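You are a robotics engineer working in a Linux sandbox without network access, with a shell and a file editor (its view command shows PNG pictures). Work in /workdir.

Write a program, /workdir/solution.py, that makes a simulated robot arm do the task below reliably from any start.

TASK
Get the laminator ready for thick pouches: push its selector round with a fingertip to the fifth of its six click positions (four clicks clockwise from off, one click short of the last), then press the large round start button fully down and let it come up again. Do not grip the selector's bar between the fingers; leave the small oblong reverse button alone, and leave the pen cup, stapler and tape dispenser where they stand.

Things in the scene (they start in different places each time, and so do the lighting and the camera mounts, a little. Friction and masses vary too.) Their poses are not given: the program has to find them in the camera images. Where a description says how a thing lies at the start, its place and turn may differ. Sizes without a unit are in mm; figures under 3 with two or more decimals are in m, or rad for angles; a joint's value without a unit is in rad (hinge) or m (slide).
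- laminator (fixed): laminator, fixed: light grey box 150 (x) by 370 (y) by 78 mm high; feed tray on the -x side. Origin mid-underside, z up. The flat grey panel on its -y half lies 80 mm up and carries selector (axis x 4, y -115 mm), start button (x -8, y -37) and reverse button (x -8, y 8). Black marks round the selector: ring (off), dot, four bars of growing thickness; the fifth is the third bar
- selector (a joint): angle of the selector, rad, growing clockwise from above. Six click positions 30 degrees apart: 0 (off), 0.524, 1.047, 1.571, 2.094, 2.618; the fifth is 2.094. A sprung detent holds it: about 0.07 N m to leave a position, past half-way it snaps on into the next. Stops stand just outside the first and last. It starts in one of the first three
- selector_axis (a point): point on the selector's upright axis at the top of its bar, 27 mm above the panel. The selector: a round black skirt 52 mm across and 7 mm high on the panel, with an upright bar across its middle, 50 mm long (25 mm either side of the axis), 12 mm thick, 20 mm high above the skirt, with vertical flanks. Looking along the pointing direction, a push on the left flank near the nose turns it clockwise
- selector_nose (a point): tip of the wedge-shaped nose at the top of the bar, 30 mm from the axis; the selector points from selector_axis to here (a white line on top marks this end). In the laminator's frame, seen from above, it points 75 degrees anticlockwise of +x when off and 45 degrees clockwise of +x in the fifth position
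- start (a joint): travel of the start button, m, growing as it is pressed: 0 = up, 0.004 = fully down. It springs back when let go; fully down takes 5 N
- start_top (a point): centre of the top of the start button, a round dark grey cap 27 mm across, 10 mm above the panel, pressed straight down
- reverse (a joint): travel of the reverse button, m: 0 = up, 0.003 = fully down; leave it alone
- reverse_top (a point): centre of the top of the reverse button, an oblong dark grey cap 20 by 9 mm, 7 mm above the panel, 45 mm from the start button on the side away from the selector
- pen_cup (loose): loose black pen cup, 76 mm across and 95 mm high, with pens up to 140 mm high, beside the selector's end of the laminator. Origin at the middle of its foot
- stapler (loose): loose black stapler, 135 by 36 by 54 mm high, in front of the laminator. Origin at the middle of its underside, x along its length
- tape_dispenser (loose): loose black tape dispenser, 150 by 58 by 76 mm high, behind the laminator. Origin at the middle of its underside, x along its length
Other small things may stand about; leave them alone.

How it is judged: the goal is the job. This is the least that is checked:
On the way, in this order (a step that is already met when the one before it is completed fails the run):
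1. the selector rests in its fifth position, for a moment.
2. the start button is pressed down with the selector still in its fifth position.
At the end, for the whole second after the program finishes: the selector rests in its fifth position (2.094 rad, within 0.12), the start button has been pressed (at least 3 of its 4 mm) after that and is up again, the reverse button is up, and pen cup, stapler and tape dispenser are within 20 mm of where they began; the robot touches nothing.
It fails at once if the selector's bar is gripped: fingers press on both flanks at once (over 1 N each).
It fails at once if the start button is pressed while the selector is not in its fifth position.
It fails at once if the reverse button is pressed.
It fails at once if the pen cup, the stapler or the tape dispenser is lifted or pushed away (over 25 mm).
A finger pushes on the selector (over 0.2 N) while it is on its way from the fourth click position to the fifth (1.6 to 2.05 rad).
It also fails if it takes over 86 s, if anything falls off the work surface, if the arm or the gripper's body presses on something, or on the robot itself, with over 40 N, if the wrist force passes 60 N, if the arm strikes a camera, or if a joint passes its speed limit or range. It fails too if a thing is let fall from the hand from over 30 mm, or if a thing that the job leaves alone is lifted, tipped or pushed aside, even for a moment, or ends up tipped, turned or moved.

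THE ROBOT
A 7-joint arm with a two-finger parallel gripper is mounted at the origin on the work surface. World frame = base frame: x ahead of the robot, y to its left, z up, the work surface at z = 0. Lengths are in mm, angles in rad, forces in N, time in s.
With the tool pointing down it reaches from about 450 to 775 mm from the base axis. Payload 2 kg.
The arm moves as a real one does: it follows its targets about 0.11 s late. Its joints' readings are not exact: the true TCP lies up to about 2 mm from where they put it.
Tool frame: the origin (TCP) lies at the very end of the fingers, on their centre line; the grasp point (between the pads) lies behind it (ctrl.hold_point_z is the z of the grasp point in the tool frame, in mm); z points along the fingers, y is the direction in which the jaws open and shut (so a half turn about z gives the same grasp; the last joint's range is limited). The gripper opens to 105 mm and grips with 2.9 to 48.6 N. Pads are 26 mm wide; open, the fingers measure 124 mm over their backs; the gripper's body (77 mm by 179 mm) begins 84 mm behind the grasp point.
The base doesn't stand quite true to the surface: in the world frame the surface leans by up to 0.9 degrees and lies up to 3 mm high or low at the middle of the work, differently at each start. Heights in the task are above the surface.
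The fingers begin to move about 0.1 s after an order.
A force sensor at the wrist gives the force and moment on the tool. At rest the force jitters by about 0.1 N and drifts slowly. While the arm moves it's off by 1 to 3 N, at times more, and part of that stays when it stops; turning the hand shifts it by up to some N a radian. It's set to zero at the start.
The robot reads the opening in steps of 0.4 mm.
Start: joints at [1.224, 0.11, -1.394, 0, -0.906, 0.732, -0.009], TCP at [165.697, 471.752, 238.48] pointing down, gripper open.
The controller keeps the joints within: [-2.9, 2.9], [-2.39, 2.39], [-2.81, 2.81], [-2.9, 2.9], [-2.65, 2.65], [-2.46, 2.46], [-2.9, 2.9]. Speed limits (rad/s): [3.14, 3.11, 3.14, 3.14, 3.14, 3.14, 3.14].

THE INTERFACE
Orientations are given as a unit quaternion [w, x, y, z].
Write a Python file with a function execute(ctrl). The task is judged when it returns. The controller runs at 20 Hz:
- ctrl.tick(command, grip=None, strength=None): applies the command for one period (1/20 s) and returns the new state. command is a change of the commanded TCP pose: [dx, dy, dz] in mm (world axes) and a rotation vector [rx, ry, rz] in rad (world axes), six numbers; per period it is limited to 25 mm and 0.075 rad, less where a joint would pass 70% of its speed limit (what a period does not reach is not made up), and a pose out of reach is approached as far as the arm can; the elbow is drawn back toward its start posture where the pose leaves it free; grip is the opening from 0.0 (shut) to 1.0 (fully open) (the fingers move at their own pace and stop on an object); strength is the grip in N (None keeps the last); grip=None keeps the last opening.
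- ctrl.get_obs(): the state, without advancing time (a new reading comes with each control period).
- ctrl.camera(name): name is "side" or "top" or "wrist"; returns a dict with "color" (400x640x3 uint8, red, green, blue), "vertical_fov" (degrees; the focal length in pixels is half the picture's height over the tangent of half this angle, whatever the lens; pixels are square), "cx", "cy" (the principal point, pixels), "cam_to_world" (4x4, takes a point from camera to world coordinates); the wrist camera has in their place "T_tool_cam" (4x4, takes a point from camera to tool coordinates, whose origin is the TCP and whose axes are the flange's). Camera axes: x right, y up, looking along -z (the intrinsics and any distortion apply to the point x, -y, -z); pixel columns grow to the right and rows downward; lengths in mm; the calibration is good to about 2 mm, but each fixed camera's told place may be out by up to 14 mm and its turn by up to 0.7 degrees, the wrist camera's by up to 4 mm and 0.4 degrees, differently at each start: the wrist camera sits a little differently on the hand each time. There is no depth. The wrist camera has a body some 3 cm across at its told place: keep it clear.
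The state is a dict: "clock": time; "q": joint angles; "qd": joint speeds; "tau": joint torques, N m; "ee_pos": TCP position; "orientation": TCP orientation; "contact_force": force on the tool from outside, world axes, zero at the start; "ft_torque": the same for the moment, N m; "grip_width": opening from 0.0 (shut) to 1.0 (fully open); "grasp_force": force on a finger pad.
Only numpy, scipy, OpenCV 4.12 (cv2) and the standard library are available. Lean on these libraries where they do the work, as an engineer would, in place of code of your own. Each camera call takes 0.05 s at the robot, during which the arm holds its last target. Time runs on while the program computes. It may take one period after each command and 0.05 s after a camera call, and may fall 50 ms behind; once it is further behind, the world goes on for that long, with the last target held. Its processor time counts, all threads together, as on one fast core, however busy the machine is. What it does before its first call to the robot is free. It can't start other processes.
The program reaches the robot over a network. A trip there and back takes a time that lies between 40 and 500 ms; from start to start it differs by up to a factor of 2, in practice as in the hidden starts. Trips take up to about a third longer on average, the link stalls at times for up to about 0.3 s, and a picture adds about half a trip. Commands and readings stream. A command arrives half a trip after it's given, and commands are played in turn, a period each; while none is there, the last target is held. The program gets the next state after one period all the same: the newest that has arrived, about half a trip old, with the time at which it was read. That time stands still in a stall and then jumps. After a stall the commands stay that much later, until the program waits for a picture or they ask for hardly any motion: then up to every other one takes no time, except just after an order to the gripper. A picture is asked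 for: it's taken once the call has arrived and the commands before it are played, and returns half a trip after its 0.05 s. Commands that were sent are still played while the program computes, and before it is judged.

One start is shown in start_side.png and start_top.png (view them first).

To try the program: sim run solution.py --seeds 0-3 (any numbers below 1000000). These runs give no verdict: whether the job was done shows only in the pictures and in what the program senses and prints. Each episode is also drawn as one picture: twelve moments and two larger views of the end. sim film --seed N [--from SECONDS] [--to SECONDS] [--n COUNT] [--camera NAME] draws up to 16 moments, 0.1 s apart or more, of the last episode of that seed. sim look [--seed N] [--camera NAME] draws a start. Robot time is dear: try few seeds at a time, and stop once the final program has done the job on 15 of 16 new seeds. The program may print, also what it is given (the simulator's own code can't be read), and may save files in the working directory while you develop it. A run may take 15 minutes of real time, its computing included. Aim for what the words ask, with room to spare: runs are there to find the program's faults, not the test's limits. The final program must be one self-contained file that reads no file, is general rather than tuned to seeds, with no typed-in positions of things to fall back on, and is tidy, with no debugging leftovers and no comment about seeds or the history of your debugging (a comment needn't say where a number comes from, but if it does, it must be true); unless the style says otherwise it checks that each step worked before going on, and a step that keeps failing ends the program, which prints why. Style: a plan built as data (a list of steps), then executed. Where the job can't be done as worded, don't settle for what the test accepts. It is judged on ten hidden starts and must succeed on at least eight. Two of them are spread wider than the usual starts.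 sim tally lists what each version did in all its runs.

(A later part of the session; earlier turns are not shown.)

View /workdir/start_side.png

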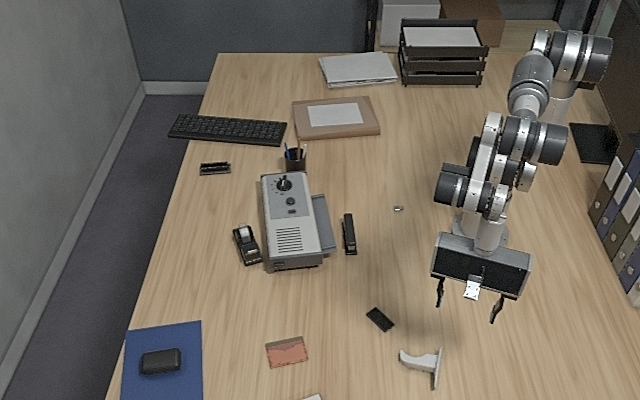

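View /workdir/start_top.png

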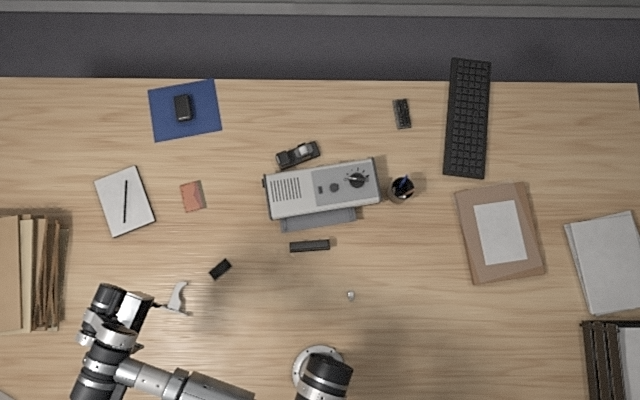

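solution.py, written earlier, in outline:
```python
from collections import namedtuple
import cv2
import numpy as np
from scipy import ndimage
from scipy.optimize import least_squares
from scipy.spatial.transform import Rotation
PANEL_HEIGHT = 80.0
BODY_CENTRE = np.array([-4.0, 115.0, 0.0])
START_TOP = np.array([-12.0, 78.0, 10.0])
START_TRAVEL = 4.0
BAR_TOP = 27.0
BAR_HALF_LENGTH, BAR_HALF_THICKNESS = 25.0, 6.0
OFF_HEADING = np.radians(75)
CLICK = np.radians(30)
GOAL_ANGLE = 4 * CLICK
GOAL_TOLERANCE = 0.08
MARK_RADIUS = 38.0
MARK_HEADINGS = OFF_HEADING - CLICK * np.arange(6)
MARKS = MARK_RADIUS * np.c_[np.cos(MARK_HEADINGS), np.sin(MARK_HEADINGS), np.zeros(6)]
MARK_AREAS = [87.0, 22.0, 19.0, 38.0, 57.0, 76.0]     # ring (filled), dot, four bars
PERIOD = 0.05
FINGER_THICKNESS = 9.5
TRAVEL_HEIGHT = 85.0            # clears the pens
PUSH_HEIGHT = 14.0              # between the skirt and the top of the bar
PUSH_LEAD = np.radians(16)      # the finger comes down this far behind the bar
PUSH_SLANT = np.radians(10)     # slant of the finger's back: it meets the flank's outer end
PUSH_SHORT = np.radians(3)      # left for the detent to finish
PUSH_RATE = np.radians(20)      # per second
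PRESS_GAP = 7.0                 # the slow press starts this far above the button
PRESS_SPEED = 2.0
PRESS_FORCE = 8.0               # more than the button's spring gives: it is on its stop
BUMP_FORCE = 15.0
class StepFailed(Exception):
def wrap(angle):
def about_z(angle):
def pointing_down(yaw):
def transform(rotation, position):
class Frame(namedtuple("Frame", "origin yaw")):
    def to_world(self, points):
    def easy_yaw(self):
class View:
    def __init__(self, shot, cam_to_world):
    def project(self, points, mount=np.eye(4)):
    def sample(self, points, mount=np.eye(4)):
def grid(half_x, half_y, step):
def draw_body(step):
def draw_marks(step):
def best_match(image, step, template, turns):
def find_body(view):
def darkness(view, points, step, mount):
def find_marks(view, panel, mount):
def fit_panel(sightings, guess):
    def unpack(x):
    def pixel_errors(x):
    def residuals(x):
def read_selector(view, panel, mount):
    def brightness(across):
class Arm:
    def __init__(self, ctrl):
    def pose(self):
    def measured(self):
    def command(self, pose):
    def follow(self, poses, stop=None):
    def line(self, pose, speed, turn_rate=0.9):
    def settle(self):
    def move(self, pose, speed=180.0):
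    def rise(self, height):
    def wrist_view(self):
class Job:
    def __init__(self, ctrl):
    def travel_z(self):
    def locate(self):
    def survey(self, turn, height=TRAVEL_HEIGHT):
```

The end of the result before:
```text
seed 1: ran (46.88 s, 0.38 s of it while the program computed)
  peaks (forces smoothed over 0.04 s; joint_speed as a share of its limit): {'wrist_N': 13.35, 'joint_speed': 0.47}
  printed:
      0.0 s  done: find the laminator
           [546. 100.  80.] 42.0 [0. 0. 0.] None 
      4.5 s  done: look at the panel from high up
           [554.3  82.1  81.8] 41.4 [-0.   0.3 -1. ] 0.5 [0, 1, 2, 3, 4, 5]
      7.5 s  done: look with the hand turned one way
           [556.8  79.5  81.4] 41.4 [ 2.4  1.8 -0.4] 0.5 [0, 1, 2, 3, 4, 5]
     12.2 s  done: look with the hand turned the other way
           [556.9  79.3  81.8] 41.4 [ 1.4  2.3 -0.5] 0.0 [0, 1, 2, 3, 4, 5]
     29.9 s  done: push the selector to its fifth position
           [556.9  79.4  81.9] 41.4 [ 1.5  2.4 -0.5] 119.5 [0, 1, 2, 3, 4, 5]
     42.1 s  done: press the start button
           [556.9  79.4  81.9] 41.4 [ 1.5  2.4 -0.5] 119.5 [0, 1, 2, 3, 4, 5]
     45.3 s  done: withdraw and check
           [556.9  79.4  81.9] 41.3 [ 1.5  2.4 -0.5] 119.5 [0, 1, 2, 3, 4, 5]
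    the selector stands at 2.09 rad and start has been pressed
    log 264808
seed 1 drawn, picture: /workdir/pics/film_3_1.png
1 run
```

```bash
cd /workdir; cat > an.py <<'E'
import pickle,sys,numpy as np
from solution import *
log,shots,J=pickle.load(open(f'd/r{sys.argv[1]}.pkl','rb'))
P=Frame(J[3][1],J[3][2]);Ri=about_z(-P.yaw)
np.set_printoptions(precision=1,suppress=True)
for i,(t,a,o) in enumerate(log):
    p=Ri.apply(o['ee_pos']-P.origin)
    if t.startswith('push') and p[2]<30 and i%3==0:
        ang=75-np.degrees(np.arctan2(p[1],p[0]))+np.degrees(np.arctan2(6+9.5*np.cos(.1745),25+9.5*np.sin(.1745)))
        print('%.2f ang %.1f'%(o['clock'],ang),p,Ri.apply(o['contact_force']),round(o['grasp_force'],1))
    if t.startswith('press') and p[2]<18 and i%2==0: print('%.2f'%o['clock'],p,p[2].round(2),o['contact_force'])
E
python3 an.py 264808
```

View /workdir/pics/film_3_1.png

```text
16.58 ang -15.4 [-15.5  26.4  29. ] [ 3.8  1.5 -0. ] 0.0
16.75 ang -15.4 [-15.5  26.5  26.6] [3.7 1.7 0.3] 0.0
16.83 ang -15.4 [-15.5  26.5  25.4] [ 3.9  1.5 -0.3] 0.0
17.03 ang -15.5 [-15.5  26.5  22.5] [3.9 1.3 0.2] 0.0
17.18 ang -15.5 [-15.6  26.5  20.4] [4.  1.8 0. ] 0.0
17.34 ang -15.5 [-15.6  26.5  18.6] [ 3.8  1.4 -0.4] 0.0
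17.47 ang -15.5 [-15.5  26.5  17.3] [4.  1.4 0. ] 0.0
17.65 ang -15.5 [-15.6  26.5  15.7] [ 3.7  1.5 -0.1] 0.0
17.76 ang -15.5 [-15.5  26.5  15.2] [ 4.   1.6 -0. ] 0.0
17.95 ang -15.5 [-15.6  26.5  14.6] [4.  1.7 0.1] 0.0
18.10 ang -15.5 [-15.5  26.5  14.6] [4.1 1.5 0.1] 0.0
18.24 ang -15.4 [-15.5  26.5  14.6] [4.  1.7 0.1] 0.0
18.33 ang -15.5 [-15.5  26.5  14.6] [ 4.   1.6 -0. ] 0.0
18.54 ang -15.4 [-15.5  26.5  14.6] [3.7 1.4 0.3] 0.0
18.69 ang -13.4 [-14.9  27.7  13.7] [3.8 1.  0.1] 0.0
18.83 ang -11.4 [-14.3  28.9  12.7] [3.5 1.4 0.2] 0.0
18.99 ang -9.6 [-13.7  30.1  11.5] [ 3.4  1.1 -0.1] 0.0
19.12 ang -7.8 [-12.9  30.8  10.9] [ 2.9  0.9 -0.3] 0.0
19.29 ang -4.0 [-10.7  31.1  11. ] [ 3.2  0.5 -0.5] 0.0
19.44 ang -0.8 [-8.8 31.3 11. ] [ 2.7  0.4 -0.1] 0.0
19.57 ang 1.5 [-7.5 31.6 11. ] [ 2.5  0.4 -0.1] 0.0
19.75 ang 4.5 [-5.9 32.  10.9] [ 0.9 -0.   0.3] 0.4
19.90 ang 5.9 [-5.2 32.5 10.8] [-0.7  0.   1.2] 1.0
19.98 ang 7.0 [-4.5 32.6 10.8] [-1.1  0.5  1.6] 1.1
20.18 ang 10.5 [-2.5 32.8 10.8] [-0.7  1.   1.8] 1.2
20.33 ang 13.5 [-0.8 32.8 10.8] [-0.2  1.5  1.1] 1.1
20.49 ang 17.0 [ 1.2 32.7 10.8] [0.7 2.2 0.9] 1.0
20.63 ang 20.6 [ 3.2 32.3 10.9] [ 0.7  1.  -0. ] 0.4
20.78 ang 24.4 [ 5.2 31.4 11. ] [ 0.5 -0.2  0.2] 0.0
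20.95 ang 27.5 [ 6.9 31.  11. ] [ 0.3 -0.1 -0.2] 0.0
21.09 ang 30.3 [ 8.4 30.5 11. ] [ 0.1 -0.2 -0.1] 0.0
21.25 ang 32.9 [ 9.8 30.  10.9] [-0.7  0.4 -0.1] 0.3
21.37 ang 33.9 [10.3 30.  10.9] [-1.6  1.7  1.5] 1.1
21.55 ang 36.2 [11.5 29.7 10.8] [-1.6  3.4  2.3] 1.6
21.68 ang 39.1 [13.  29.  10.9] [-1.2  3.   2. ] 1.5
21.79 ang 42.0 [14.4 28.2 10.9] [-0.5  3.   1.1] 1.3
22.00 ang 47.3 [16.9 26.7 10.9] [-1.2  1.2  0. ] 0.4
22.13 ang 50.3 [18.3 25.8 10.9] [-1.1  0.4 -0.3] 0.0
22.30 ang 53.6 [19.9 24.9 10.9] [-1.4  0.4  0.2] 0.0
22.44 ang 56.2 [21.2 24.1 10.9] [-1.7  0.3  0.2] 0.0
22.60 ang 59.0 [22.5 23.3 10.9] [-1.8  1.   0.3] 0.0
22.72 ang 61.0 [23.6 22.7 10.9] [-2.4  0.7  0. ] 0.0
22.88 ang 63.6 [24.9 21.9 10.9] [-2.2  1.1  0.3] 0.0
23.03 ang 66.1 [26.2 21.1 10.9] [-2.5  1.3 -0.1] 0.0
23.19 ang 68.4 [27.5 20.4 10.9] [-2.5  1.1 -0. ] 0.0
23.35 ang 70.0 [28.3 19.8 10.8] [-3.6  2.7  0.5] 0.5
23.48 ang 71.5 [28.8 19.1 10.8] [-2.1  5.1  0.7] 1.9
23.62 ang 74.2 [29.7 17.6 10.8] [-2.2  4.9  0.5] 1.8
23.77 ang 77.5 [30.6 15.9 10.9] [-1.7  4.7  0. ] 1.6
23.95 ang 81.3 [31.6 13.8 10.9] [-1.   4.5 -0.7] 1.3
24.07 ang 84.1 [32.2 12.3 10.9] [-1.4  3.7 -1.2] 1.1
24.23 ang 86.8 [32.1 10.5 11. ] [-3.8  2.9  0.1] 0.0
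24.35 ang 88.7 [32.   9.3 10.9] [-4.2  2.4  0.2] 0.0
24.53 ang 91.7 [31.9  7.5 10.9] [-3.7  3.1 -0.2] 0.0
24.70 ang 94.5 [31.8  5.9 10.8] [-3.6  3.7  0. ] 0.0
24.84 ang 96.5 [31.9  4.7 10.8] [-2.9  6.4  0.4] 1.4
24.98 ang 98.8 [32.1  3.4 10.8] [-2.6  6.  -0.5] 1.4
25.15 ang 102.5 [32.3  1.4 10.9] [-2.1  5.8 -0.3] 1.3
25.25 ang 104.7 [32.2  0.2 10.9] [-1.7  5.6 -1.5] 1.3
25.45 ang 111.1 [31.2 -3.4 13. ] [-4.2  4.1  0. ] 0.0
25.58 ang 114.1 [31.  -5.  13.8] [-4.   4.3 -0.1] 0.0
25.74 ang 115.3 [30.9 -5.6 14.2] [-4.1  4.1 -0. ] 0.0
25.90 ang 115.5 [31.  -5.8 14.3] [-3.9  4.3  0. ] 0.0
26.00 ang 115.6 [31.  -5.8 14.4] [-3.9  4.3 -0. ] 0.0
26.16 ang 116.5 [30.8 -6.3 14.4] [-4.2  4.2 -0.2] 0.0
26.32 ang 116.7 [30.7 -6.4 14.5] [-3.9  4.3 -0.1] 0.0
26.50 ang 116.8 [30.7 -6.4 14.5] [-4.   4.1 -0.5] 0.0
26.63 ang 116.8 [30.7 -6.4 14.4] [-4.1  3.8  0.1] 0.0
26.78 ang 115.5 [31.  -5.8 14.7] [-3.9  3.5  0.1] 0.0
26.95 ang 111.2 [30.4 -3.3 15. ] [-3.8  3.2 -0.1] 0.0
27.08 ang 107.5 [30.6 -1.4 18.1] [-4.   2.9  0.1] 0.0
27.24 ang 99.9 [28.1  2.5 24.2] [-4.   3.6 -0.5] 0.0
32.81 [-12.1  78.3  17.4] 17.42 [-4.7 -0.2 -0.1]
32.91 [-11.8  78.1  17.5] 17.46 [-4.6 -0.4  0.2]
33.02 [-11.8  78.1  17.5] 17.46 [-4.6 -0.4  0.1]
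33.12 [-11.7  78.1  17.5] 17.46 [-4.8 -0.4  0.1]
33.21 [-11.7  78.1  17.5] 17.46 [-4.7 -0.3  0.2]
33.32 [-11.7  78.1  17.5] 17.47 [-4.7 -0.4 -0. ]
33.41 [-11.7  78.1  17.5] 17.47 [-4.7 -0.6  0.3]
33.52 [-11.7  78.1  17.5] 17.47 [-4.8 -0.3  0.1]
33.59 [-11.6  78.1  17.5] 17.48 [-4.8 -0.4  0.1]
33.72 [-11.5  78.   17.5] 17.49 [-4.6 -0.5  0.1]
33.81 [-11.5  78.   17.4] 17.4 [-4.6 -0.4 -0. ]
33.91 [-11.8  78.2  17. ] 16.96 [-4.8 -0.5  0.1]
34.03 [-11.8  78.2  16.8] 16.81 [-4.6 -0.5 -0.1]
34.12 [-11.7  78.1  16.8] 16.76 [-4.9 -0.3  0. ]
34.23 [-11.6  78.   16.7] 16.7 [-4.8 -0.5  0.1]
34.33 [-11.6  78.1  16.6] 16.6 [-5.  -0.6  0.1]
34.42 [-11.5  78.   16.5] 16.46 [-4.8 -0.4  0.2]
34.52 [-11.7  78.1  15.8] 15.83 [-4.7 -0.5  0.1]
34.62 [-11.7  78.1  15.5] 15.46 [-4.7 -0.5  0.5]
34.70 [-11.7  78.1  15.3] 15.32 [-4.7 -0.5  0.3]
34.83 [-11.7  78.1  15.1] 15.06 [-4.7 -0.6  0.1]
34.92 [-11.7  78.1  14.9] 14.9 [-4.6 -0.5  0.2]
35.01 [-11.8  78.1  14.7] 14.7 [-4.7 -0.7  0.3]
35.12 [-11.7  78.1  14.4] 14.43 [-4.6 -0.5  0.2]
35.23 [-11.7  78.1  14.2] 14.17 [-4.7 -0.3  0.2]
35.33 [-11.6  78.1  14. ] 13.99 [-4.6 -0.4  0.2]
35.42 [-11.7  78.1  13.8] 13.83 [-4.6 -0.4  0.3]
35.52 [-11.8  78.2  13.7] 13.7 [-4.6 -0.4  0.3]
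35.61 [-11.9  78.2  13.5] 13.55 [-5.  -0.6  0.2]
35.73 [-11.5  78.   13.3] 13.26 [-4.8 -0.4  0.2]
35.83 [-11.6  78.1  13. ] 13.03 [-4.8 -0.2  0.3]
35.90 [-11.7  78.1  12.9] 12.87 [-4.8 -0.3  0.4]
36.02 [-11.8  78.1  12.6] 12.63 [-4.8 -0.4  0.3]
36.09 [-11.8  78.2  12.5] 12.47 [-4.8 -0.4  0. ]
36.23 [-11.7  78.1  12.3] 12.25 [-4.8 -0.4  0.1]
36.33 [-11.7  78.1  12. ] 12.04 [-4.7 -0.5  0.3]
36.42 [-11.7  78.1  11.8] 11.85 [-4.7 -0.6  0.1]
36.53 [-11.8  78.1  11.6] 11.6 [-4.8 -0.3  0.1]
36.57 [-11.8  78.2  11.5] 11.54 [-4.7 -0.4  0.1]
36.72 [-11.6  78.1  11.3] 11.29 [-4.8 -0.6 -0. ]
36.83 [-11.8  78.1  11. ] 11.04 [-5.2 -0.7  0.1]
36.88 [-11.6  78.1  10.9] 10.93 [-4.8 -0.7  0.1]
37.02 [-11.7  78.1  10.6] 10.63 [-4.6 -0.6  0.4]
37.10 [-11.8  78.2  10.5] 10.47 [-4.7 -0.5  0.3]
37.20 [-11.6  78.1  10.3] 10.31 [-4.5 -0.5  0. ]
37.33 [-11.8  78.2  10. ] 10.04 [-4.8 -0.4  0.1]
37.42 [-11.6  78.1   9.8] 9.84 [-4.6 -0.2  0. ]
37.52 [-11.8  78.1   9.6] 9.63 [-4.6 -0.3  0. ]
37.61 [-11.8  78.2   9.5] 9.46 [-4.5 -0.3  0. ]
37.73 [-11.8  78.2   9.3] 9.32 [-5.1 -0.5  1.4]
37.77 [-11.8  78.2   9.3] 9.31 [-4.9 -0.4  1.3]
37.93 [-11.8  78.2   9.1] 9.14 [-5.3 -0.4  1.5]
38.03 [-11.8  78.2   8.7] 8.71 [-5.4 -0.7  1.9]
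38.13 [-11.8  78.2   8.4] 8.44 [-5.4 -0.5  2. ]
38.23 [-11.8  78.2   8.3] 8.29 [-5.3 -0.5  2.2]
38.31 [-11.8  78.2   8.1] 8.14 [-5.4 -0.8  2.4]
38.42 [-11.8  78.2   7.9] 7.93 [-5.6 -0.6  2.6]
38.53 [-11.8  78.2   7.7] 7.7 [-5.7 -0.6  2.8]
38.62 [-11.8  78.2   7.5] 7.52 [-5.7 -0.7  2.9]
38.73 [-11.8  78.2   7.3] 7.31 [-5.8 -0.6  3.2]
38.83 [-11.8  78.2   7.1] 7.1 [-5.9 -0.6  3.4]
38.92 [-11.8  78.2   6.9] 6.94 [-6.1 -0.6  3.4]
38.92 [-11.8  78.2   6.9] 6.94 [-6.1 -0.6  3.4]
38.92 [-11.8  78.2   6.9] 6.94 [-6.1 -0.6  3.4]
39.23 [-11.8  78.2   6.3] 6.33 [-6.3 -0.5  4. ]
39.33 [-11.8  78.2   6.3] 6.28 [-6.3 -0.5  4.3]
39.42 [-11.8  78.2   6.2] 6.19 [-6.6 -0.6  4.3]
39.51 [-11.8  78.2   5.9] 5.88 [-6.6 -0.8  4.5]
39.58 [-11.8  78.2   5.6] 5.59 [-6.6 -0.7  4.7]
39.71 [-11.8  78.2   5.3] 5.3 [-6.7 -0.7  5. ]
39.83 [-11.8  78.2   5.3] 5.26 [-7.2 -0.6  6.8]
39.85 [-11.8  78.2   5.3] 5.26 [-7.2 -0.7  6.9]
40.01 [-11.8  78.2   5.2] 5.22 [-7.8 -0.8  8.6]
40.12 [-11.8  78.2   5.2] 5.21 [-7.9 -0.8  9.2]
40.20 [-11.8  78.2   5.2] 5.21 [-8.  -0.8  9.4]
40.31 [-11.8  78.2   5.2] 5.2 [-8.1 -0.8  9.9]
40.42 [-11.8  78.2   5.1] 5.13 [-8.5 -0.9 13. ]
40.50 [-11.8  78.2   5.1] 5.14 [-8.5 -0.9 13.1]
40.63 [-11.8  78.2   5.1] 5.14 [-8.5 -0.9 13. ]
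40.73 [-11.8  78.2   5.1] 5.13 [-8.5 -1.  13. ]
40.83 [-11.8  78.2   5.1] 5.14 [-8.5 -0.9 13. ]
40.92 [-11.8  78.2   5.1] 5.13 [-8.6 -0.8 13.2]
41.02 [-11.8  78.2   5.1] 5.14 [-8.5 -0.8 13. ]
41.13 [-11.8  78.2   5.4] 5.36 [-5.7 -0.3  4.7]
41.22 [-11.8  78.2   6.6] 6.59 [-4.6 -0.4  3.3]
41.33 [-12.   78.2  10.5] 10.48 [-4.5 -0.3  0.3]
41.42 [-12.   78.3  13.9] 13.89 [-4.8 -0.5  0.7]
41.46 [-11.8  78.2  14.7] 14.71 [-4.8 -0.6  0.9]
41.62 [-11.7  78.1  16.5] 16.53 [-4.8 -0.3 -0. ]
41.73 [-11.7  78.1  17. ] 17.02 [-4.9 -0.4  0.2]
41.83 [-11.7  78.1  17.3] 17.28 [-4.8 -0.6  0.1]
41.93 [-11.7  78.1  17.5] 17.46 [-4.8 -0.4  0.3]
42.03 [-11.7  78.1  17.6] 17.55 [-4.6 -0.3  0.2]
```

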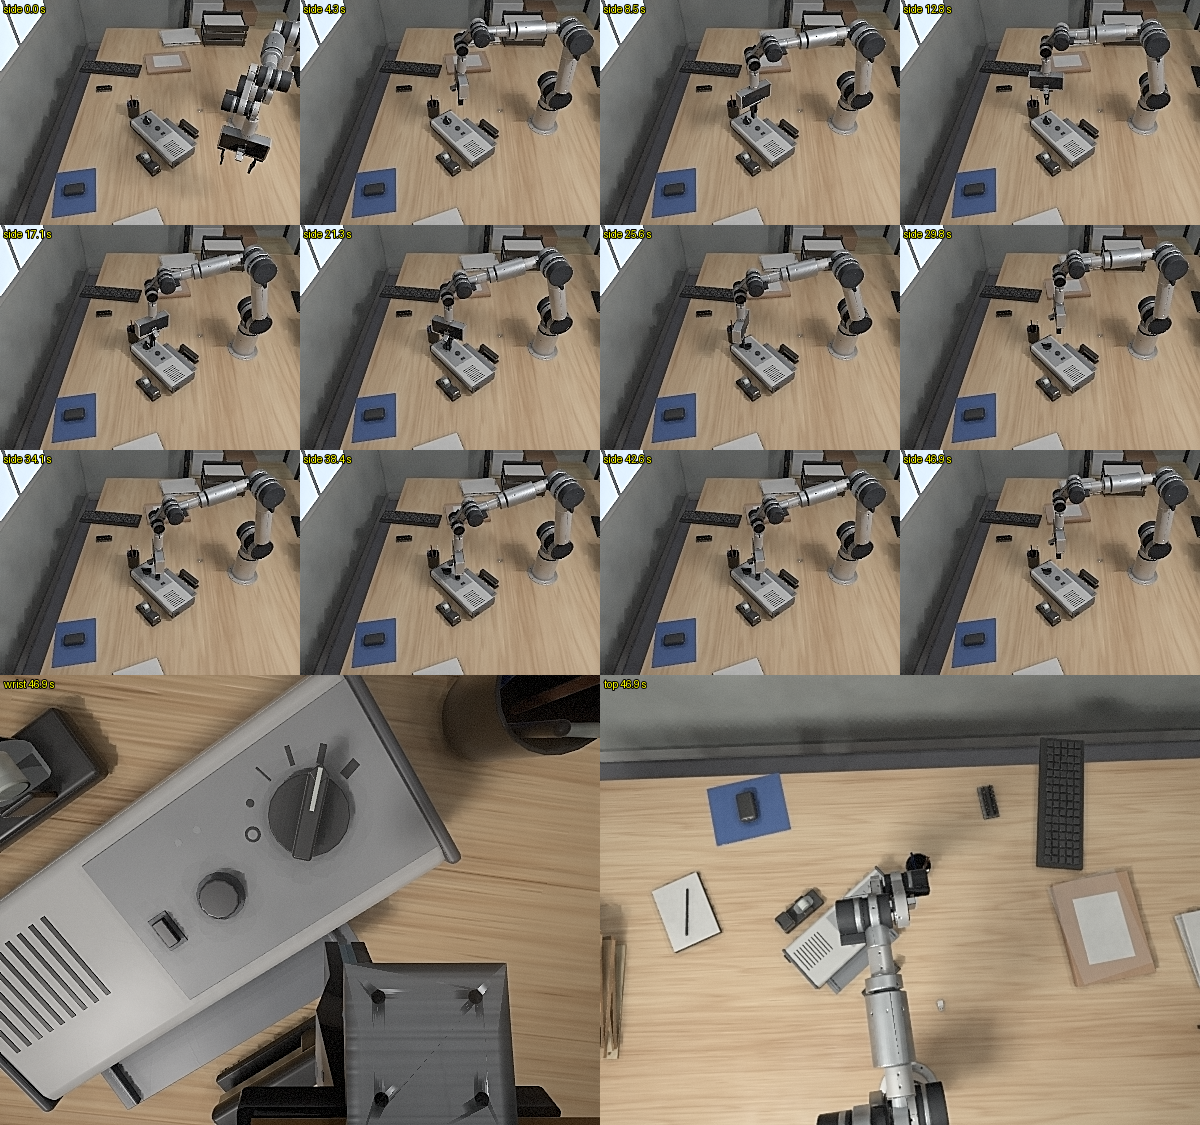

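```bash
cd /workdir; cat > an2.py <<'E'
import pickle,sys,numpy as np
from solution import *
log,shots,J=pickle.load(open(f'd/r{sys.argv[1]}.pkl','rb'))
np.set_printoptions(precision=2,suppress=True,linewidth=200)
c=shots[0][2]['ee_pos']+np.cumsum([a[:3] for t,a,o in log],0)
for i,(t,a,o) in enumerate(log):
    if (4.5<o['clock']<12 and i%6==0) or (18<o['clock']<27.3 and i%4==0):
        r=Rotation.from_quat(np.roll(o['orientation'],-1))
        print('%.2f'%o['clock'],a[[0,1,2]],'%.3f'%a[5],c[max(i-5,0)],o['ee_pos']-c[max(i-5,0)],1000*r.apply([0,0,1])[:2],np.degrees(o['q']),o['tau'][:6])
E
python3 an2.py 264808
```

```text
4.65 [ 0.45  0.94 -0.66] -0.020 [484.8   73.58 210.  ] [0.09 0.35 0.4 ] [0.97 0.21] [  8.14   5.31 -84.55   0.   -51.27  38.82  -2.24] [-7.45 -8.64 24.44 -1.15  3.05  1.14]
4.93 [ 1.19  2.51 -1.75] -0.054 [486.23  76.58 207.9 ] [-1.13 -2.63  2.15] [0.79 0.19] [  8.14   5.35 -84.55   0.   -51.24  38.82  -1.2 ] [-0.17 -6.15 25.34 -1.25  3.07  0.87]
5.24 [ 1.47  3.09 -2.16] -0.067 [492.43  89.61 198.81] [ -4.1  -10.53   5.38] [-3.5  -0.47] [  8.68   6.3  -84.34   0.   -50.75  38.82  10.13] [ 9.92 -6.53 24.78 -1.43  3.11 -1.02]
5.53 [ 1.27  2.67 -1.87] -0.058 [500.98 107.58 186.26] [ -6.21 -14.57   8.24] [-4.46 -0.72] [ 10.14   7.89 -83.93   0.   -49.95  38.48  28.9 ] [ 9.65 -6.9  24.74 -1.69  3.07 -1.21]
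5.85 [ 0.61  1.27 -0.89] -0.027 [509.05 124.56 174.41] [ -5.14 -12.35   6.61] [-5.12 -1.01] [ 12.06  10.23 -83.17   0.   -48.85  38.05  54.24] [  8.44 -10.45  24.71  -1.94   2.99  -1.19]
6.14 [0. 0. 0.] 0.000 [513.84 134.62 167.38] [-3.14 -8.14  3.57] [-5.78 -1.29] [ 13.42  12.05 -82.47   0.   -48.03  37.79  73.04] [  7.82 -12.83  24.49  -2.04   2.95  -1.16]
6.41 [0. 0. 0.] 0.000 [514.21 135.41 166.83] [-0.68 -3.14  0.27] [-4.99 -1.16] [ 13.96  12.76 -82.17   0.   -47.73  37.64  80.11] [  8.59 -14.04  24.37  -2.31   2.93  -1.17]
6.73 [0. 0. 0.] 0.000 [514.21 135.41 166.83] [-0.2   0.16  0.34] [-1.28 -0.24] [ 14.29  12.76 -82.16   0.   -47.72  37.43  80.43] [  8.03 -15.77  24.39  -3.46   2.89  -1.19]
7.05 [0. 0. 0.] 0.000 [514.21 135.41 166.83] [0.06 0.26 0.35] [-0.1  -1.36] [ 14.36  12.76 -82.16  -0.07 -47.72  37.38  80.43] [  8.2  -17.61  24.49  -3.06   2.75  -1.19]
7.83 [ 0.44 -1.09 -0.  ] 0.023 [514.25 135.3  166.83] [0.12 0.43 0.35] [ 0.24 -1.28] [ 14.36  12.76 -82.16  -0.07 -47.72  37.36  80.43] [  8.22 -21.93  24.92  -3.27   2.28  -1.19]
8.10 [ 0.81 -2.01 -0.01] 0.043 [516.18 130.5  166.82] [-1.44  5.33  0.75] [ 1.07 -1.07] [ 14.36  12.76 -82.11  -0.08 -47.72  37.36  78.14] [ -5.52 -20.    24.36  -3.34   2.25  -1.12]
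8.41 [ 1.07 -2.66 -0.01] 0.057 [520.51 119.73 166.78] [-3.33 11.68  2.05] [ 3.75 -0.41] [ 13.83  12.76 -81.95  -0.07 -47.72  37.36  69.2 ] [ -9.92 -11.58  24.63  -3.3    2.63  -0.8 ]
8.72 [ 1.22 -3.05 -0.01] 0.065 [526.57 104.64 166.73] [-4.16 14.34  2.31] [ 5.23 -0.18] [ 12.41  13.01 -81.64  -0.07 -47.7   37.36  52.55] [ -9.38 -11.97  24.71  -3.19   3.01  -0.08]
9.02 [ 1.27 -3.16 -0.01] 0.067 [533.72  86.84 166.67] [-3.52 15.96  2.37] [8.84 0.33] [ 10.56  13.46 -81.13  -0.07 -47.54  37.36  30.94] [ -9.29 -12.07  24.71  -2.94   3.02   1.14]
9.31 [ 1.21 -3.   -0.01] 0.064 [541.3   67.95 166.6 ] [-3.69 16.77  2.38] [9.29 0.08] [  8.54  14.06 -80.46  -0.07 -47.37  37.59   7.25] [ -9.15 -12.35  24.76  -2.62   3.04   1.13]
9.59 [ 1.03 -2.57 -0.01] 0.055 [548.67  49.61 166.54] [-3.74 17.01  2.39] [ 9.25 -0.25] [  6.56  14.77 -79.65  -0.07 -47.17  37.89 -16.38] [ -8.96 -12.75  24.78  -2.29   3.05   1.13]
9.93 [ 0.75 -1.88 -0.01] 0.040 [555.17  33.43 166.48] [-2.17 13.18  2.38] [ 8.94 -0.62] [  4.41  15.67 -78.61  -0.07 -46.93  38.28 -42.47] [ -8.68 -13.36  24.75  -1.94   3.03   1.13]
10.22 [ 0.36 -0.91 -0.  ] 0.019 [560.14  21.05 166.44] [-1.22 10.91  2.37] [ 8.55 -0.88] [  2.87  16.42 -77.74  -0.08 -46.74  38.62 -61.57] [ -8.4  -13.96  24.64  -1.78   3.05   1.14]
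10.53 [0. 0. 0.] 0.000 [562.94  14.07 166.41] [0.39 6.99 2.36] [ 8.22 -1.06] [  1.74  17.01 -77.03  -0.08 -46.58  38.9  -75.74] [ -8.07 -14.56  24.5   -1.7    3.06   1.13]
10.76 [0. 0. 0.] 0.000 [563.33  13.13 166.41] [1.45 3.71 2.3 ] [ 7.3  -1.13] [  1.31  17.25 -76.76  -0.07 -46.51  39.06 -80.97] [ -8.91 -14.13  24.18  -1.27   3.04   1.15]
11.12 [0. 0. 0.] 0.000 [563.33  13.13 166.41] [ 0.48 -0.3   0.91] [ 1.62 -1.28] [  0.9   17.42 -76.74  -0.08 -46.46  39.3  -81.76] [ -8.18 -14.6   24.01   1.01   3.05   1.14]
11.41 [0. 0. 0.] 0.000 [563.33  13.13 166.41] [ 0.29 -0.49  0.72] [ 0.74 -0.48] [  0.85  17.44 -76.74  -0.03 -46.45  39.33 -81.77] [ -8.27 -14.52  23.74   1.91   3.04   1.15]
18.05 [0. 0. 0.] 0.000 [527.63  88.68  95.83] [0.14 0.26 0.6 ] [-0.69  1.27] [   9.03   16.45  -87.31    0.08  -44.47   31.8  -113.38] [  8.29 -13.55  10.42   1.55   2.78  -1.18]
18.24 [0.17 0.5  0.  ] -0.017 [527.63  88.68  95.83] [0.14 0.27 0.6 ] [-0.67  1.27] [   9.03   16.45  -87.31    0.08  -44.46   31.8  -113.38] [  8.3  -13.58  10.41   1.57   2.77  -1.19]
18.42 [0.21 0.49 0.  ] -0.017 [527.79  89.19  95.83] [-0.02 -0.24  0.6 ] [-0.66  1.27] [   9.03   16.45  -87.31    0.08  -44.46   31.8  -113.38] [  8.3  -13.62  10.4    1.55   2.78  -1.17]
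18.65 [0.24 0.47 0.  ] -0.017 [528.55  91.18  95.83] [-0.94 -1.35  0.07] [-1.31  1.17] [   9.13   16.51  -87.31    0.08  -44.44   31.8  -111.15] [  8.39 -13.16  14.4    1.56   2.77  -0.85]
18.83 [0.27 0.46 0.  ] -0.017 [529.43  93.12  95.83] [-2.32 -1.59 -1.31] [-3.3   0.84] [   9.31   16.66  -87.31    0.08  -44.41   31.8  -107.5 ] [  8.3  -13.43  18.99   1.57   2.77  -0.45]
19.05 [0.31 0.44 0.  ] -0.017 [530.45  94.99  95.83] [-3.85 -1.67 -2.93] [-5.55  0.45] [   9.51   16.84  -87.31    0.08  -44.36   31.8  -103.09] [  8.31 -13.41  24.99   1.58   2.78   0.1 ]
19.25 [0.34 0.41 0.  ] -0.017 [531.6   96.78  95.83] [-3.54 -1.56 -2.99] [-4.16  0.66] [  9.69  17.03 -87.09   0.08 -44.31  31.8  -98.95] [  8.31 -13.46  23.83   1.59   2.77   0.67]
19.44 [0.36 0.39 0.  ] -0.017 [532.87  98.5   95.83] [-3.22 -1.49 -3.  ] [-2.63  0.92] [  9.84  17.22 -86.86   0.08 -44.26  31.8  -94.99] [  8.31 -13.59  23.92   1.6    2.77   1.28]
19.61 [0.39 0.36 0.  ] -0.017 [534.25 100.12  95.83] [-3.59 -1.71 -3.  ] [-2.71  0.9 ] [  9.97  17.4  -86.64   0.08 -44.21  31.89 -91.55] [  8.3  -13.69  23.93   1.6    2.78   1.15]
19.85 [0.41 0.34 0.  ] -0.017 [535.74 101.64  95.83] [-4.26 -1.61 -3.15] [-4.94  0.43] [ 10.13  17.68 -86.31   0.08 -44.19  32.09 -86.57] [  9.06 -13.62  24.44   1.58   3.26   0.66]
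19.98 [0.44 0.31 0.  ] -0.017 [537.34 103.05  95.83] [-5.38 -2.23 -3.19] [-6.23  0.18] [ 10.2   17.84 -86.12   0.08 -44.19  32.19 -83.84] [  9.25 -13.42  24.48   1.58   3.62   0.47]
20.25 [0.46 0.28 0.  ] -0.017 [539.03 104.35  95.83] [-5.12 -1.53 -3.19] [-6.33  0.22] [ 10.37  18.17 -85.71   0.08 -44.13  32.34 -78.57] [  8.26 -13.69  24.41   1.57   3.68   0.49]
20.45 [0.47 0.24 0.  ] -0.017 [540.8  105.53  95.83] [-5.05 -1.21 -3.16] [-5.54  0.43] [ 10.49  18.43 -85.4    0.08 -44.05  32.43 -74.66] [  7.61 -13.85  24.4    1.54   3.5    0.63]
20.63 [0.49 0.21 0.  ] -0.017 [542.65 106.59  95.83] [-4.67 -0.9  -3.14] [-3.87  0.71] [ 10.59  18.69 -85.08   0.08 -43.94  32.5  -70.95] [  7.38 -14.35  24.31   1.52   3.07   0.98]
20.83 [0.5  0.18 0.  ] -0.017 [544.57 107.51  95.83] [-4.03 -0.92 -3.02] [-2.16  0.98] [ 10.63  18.98 -84.72   0.08 -43.82  32.59 -66.9 ] [  8.3  -14.46  23.99   1.48   2.83   1.14]
21.04 [0.51 0.14 0.  ] -0.017 [546.55 108.3   95.83] [-4.   -0.75 -3.04] [-2.07  0.99] [ 10.69  19.28 -84.35   0.08 -43.75  32.73 -62.71] [  8.23 -14.63  24.01   1.45   2.82   1.15]
21.25 [0.52 0.1  0.  ] -0.017 [548.58 108.95  95.83] [-4.19 -0.61 -3.07] [-2.58  0.9 ] [ 10.74  19.59 -83.97   0.08 -43.69  32.89 -58.52] [  8.23 -14.81  24.21   1.43   3.     0.94]
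21.43 [0.53 0.07 0.  ] -0.017 [550.65 109.45  95.83] [-5.59 -0.58 -3.17] [-5.53  0.41] [ 10.78  19.85 -83.64   0.08 -43.69  33.11 -54.86] [  7.52 -14.28  24.55   1.38   3.55   0.36]
21.64 [0.53 0.03 0.  ] -0.017 [552.75 109.82  95.83] [-5.86 -0.25 -3.15] [-6.09  0.35] [ 10.81  20.16 -83.25   0.09 -43.67  33.25 -50.71] [  6.92 -14.36  24.39   1.35   3.77   0.45]
21.79 [ 0.53 -0.01  0.  ] -0.017 [554.87 110.03  95.83] [-5.76  0.   -3.12] [-4.37  0.67] [ 10.81  20.39 -82.97   0.09 -43.56  33.32 -47.73] [  6.89 -14.83  24.29   1.33   3.38   0.74]
22.05 [ 0.53 -0.04  0.  ] -0.017 [557.   110.1   95.83] [-4.42  0.53 -3.11] [-2.38  0.95] [ 10.81  20.79 -82.47   0.08 -43.41  33.44 -42.62] [  5.93 -15.45  24.19   1.26   2.95   1.06]
22.25 [ 0.53 -0.08  0.  ] -0.017 [559.13 110.03  95.83] [-4.22  1.04 -3.07] [-1.66  1.07] [ 10.81  21.09 -82.09   0.08 -43.33  33.57 -38.68] [  4.58 -15.56  24.05   1.21   2.85   1.14]
22.44 [ 0.52 -0.12  0.  ] -0.017 [561.25 109.8   95.83] [-4.39  1.64 -3.07] [-1.62  1.07] [ 10.81  21.37 -81.74   0.08 -43.26  33.7  -34.92] [  2.82 -15.71  24.08   1.16   2.86   1.14]
22.65 [ 0.51 -0.15  0.  ] -0.017 [563.35 109.43  95.83] [-4.41  2.41 -3.08] [-1.59  1.09] [ 10.81  21.68 -81.36   0.08 -43.19  33.85 -30.85] [  0.42 -15.89  24.08   1.12   2.86   1.15]
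22.83 [ 0.5  -0.19  0.  ] -0.017 [565.41 108.91  95.83] [-4.68  3.27 -3.09] [-1.54  1.1 ] [ 10.81  21.94 -81.03   0.08 -43.14  33.98 -27.27] [ -2.12 -16.02  24.1    1.07   2.87   1.14]
23.03 [ 0.49 -0.22  0.  ] -0.017 [567.44 108.25  95.83] [-4.81  4.29 -3.09] [-1.52  1.1 ] [ 10.81  22.21 -80.68   0.08 -43.07  34.11 -23.39] [ -5.32 -16.17  24.09   1.01   2.88   1.15]
23.24 [ 0.47 -0.25  0.  ] -0.017 [569.42 107.46  95.83] [-4.97  5.44 -3.11] [-1.73  1.07] [ 10.81  22.49 -80.32   0.08 -43.02  34.25 -19.35] [ -9.1  -16.31  24.16   0.95   2.98   1.08]
23.43 [ 0.45 -0.29  0.  ] -0.017 [571.33 106.53  95.83] [-5.76  6.24 -3.19] [-3.17  0.97] [ 10.77  22.72 -80.03   0.09 -43.    34.41 -15.81] [-10.27 -16.22  24.29   0.9    3.29   0.83]
23.62 [ 0.43 -0.32  0.  ] -0.017 [573.18 105.46  95.83] [-5.62  6.76 -3.18] [-2.8   1.05] [ 10.68  22.97 -79.72   0.09 -42.94  34.52 -11.96] [-10.69 -16.45  24.28   0.85   3.14   0.96]
23.84 [ 0.41 -0.34  0.  ] -0.017 [574.95 104.28  95.83] [-4.75  6.93 -3.14] [-1.18  1.34] [ 10.53  23.23 -79.39   0.09 -42.84  34.6   -7.8 ] [-10.43 -16.88  24.11   0.78   2.77   1.24]
24.05 [ 0.38 -0.37  0.  ] -0.017 [576.63 102.97  95.83] [-3.93  7.03 -3.1 ] [0.46 1.6 ] [ 10.38  23.46 -79.09   0.09 -42.75  34.66  -3.81] [ -9.94 -17.24  23.95   0.73   2.43   1.55]
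24.23 [ 0.35 -0.4   0.  ] -0.017 [578.22 101.55  95.83] [-4.14  6.96 -3.01] [-0.24  1.35] [ 10.21  23.65 -78.84   0.08 -42.71  34.81  -0.31] [ -8.51 -16.84  23.97   0.68   2.48   1.05]
24.38 [ 0.33 -0.42  0.  ] -0.017 [579.71 100.02  95.83] [-4.73  7.18 -3.1 ] [-1.04  1.2 ] [ 10.07  23.79 -78.66   0.08 -42.71  34.89   2.55] [ -8.44 -17.03  24.12   0.63   2.77   1.15]
24.65 [ 0.3  -0.44  0.  ] -0.017 [581.08  98.4   95.83] [-4.46  6.78 -3.15] [-1.89  1.07] [  9.85  24.02 -78.36   0.08 -42.71  35.01   7.62] [ -8.53 -17.16  24.08   0.56   3.17   1.13]
24.84 [ 0.27 -0.46  0.  ] -0.017 [582.34  96.68  95.83] [-4.59  7.34 -3.17] [-2.29  1.16] [  9.71  24.17 -78.17   0.09 -42.67  35.11  11.26] [-10.55 -17.13  24.17   0.5    3.07   1.02]
25.04 [0. 0. 0.] 0.000 [583.48  94.88  95.83] [-4.15  7.76 -3.14] [-1.39  1.31] [  9.55  24.31 -77.98   0.09 -42.62  35.15  15.05] [-10.29 -17.4   24.06   0.45   2.84   1.2 ]
25.20 [0. 0. 0.] 0.000 [583.75  94.42  95.83] [-3.09  6.83 -3.11] [-0.38  1.45] [  9.4   24.41 -77.85   0.09 -42.57  35.17  18.04] [ -9.87 -17.69  23.94   0.4    2.61   1.41]
25.45 [0. 0. 0.] 0.000 [583.75  94.42  95.83] [-1.16  3.04 -1.03] [-0.14  1.36] [  9.01  24.47 -77.52   0.08 -42.55  35.46  19.4 ] [ -8.01 -19.46  23.8   -0.74   2.19   1.12]
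25.63 [0. 0. 0.] 0.000 [583.75  94.42  95.83] [-0.08  1.41 -0.06] [1.15 1.56] [  8.84  24.47 -77.39   0.08 -42.55  35.51  19.42] [ -8.11 -20.37  23.99  -1.58   1.89   1.14]
25.85 [0. 0. 0.] 0.000 [583.75  94.42  95.83] [0.23 1.08 0.28] [1.53 1.63] [  8.8   24.47 -77.35   0.08 -42.55  35.53  19.42] [ -8.37 -21.35  24.05  -2.56   1.49   1.13]
26.00 [-0.39  0.68  0.  ] 0.025 [583.75  94.42  95.83] [0.31 1.07 0.37] [1.63 1.64] [  8.8   24.47 -77.33   0.08 -42.55  35.54  19.42] [ -8.41 -22.02  24.07  -3.25   1.22   1.13]
26.25 [-0.46  0.63  0.  ] 0.025 [583.75  94.42  95.83] [0.46 0.46 0.44] [1.97 0.12] [  8.8   24.47 -77.33  -0.01 -42.55  35.54  19.42] [ -8.4  -23.11  24.07  -3.     0.71   1.14]
26.44 [-0.52  0.58  0.  ] 0.025 [582.08  97.06  95.83] [ 2.14 -2.25  0.45] [ 2.01 -0.04] [  8.8   24.47 -77.33  -0.02 -42.55  35.54  17.57] [ -1.42 -29.94  20.44  -2.99   0.26   0.83]
26.63 [0.   0.   2.25] 0.000 [580.16  99.51  95.83] [ 4.06 -4.71  0.45] [ 2.   -0.04] [  8.8   24.47 -77.33  -0.02 -42.55  35.54  12.48] [  7.74 -40.65  13.57  -2.92  -0.13   0.12]
26.80 [0. 0. 6.] 0.000 [578.56 101.22  96.62] [ 5.3  -5.59 -0.03] [2.32 0.01] [  8.88  24.4  -77.38  -0.02 -42.55  35.54   8.01] [  8.37 -42.54  10.23  -2.86  -0.52  -0.57]
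27.03 [0.   0.   6.41] 0.000 [578.56 101.22 112.29] [  2.65  -3.35 -13.89] [ 1.17 -0.17] [  9.14  24.05 -77.57  -0.02 -42.77  35.54   4.35] [  8.68 -45.04  13.19  -2.76  -0.35  -0.06]
27.24 [0.  0.  3.5] 0.000 [578.56 101.22 137.95] [ -2.16  -1.43 -31.94] [-4.91 -1.15] [  9.4   23.35 -77.44  -0.02 -43.31  36.19   4.17] [  8.   -46.98  29.83  -2.69  -0.06   1.15]
```

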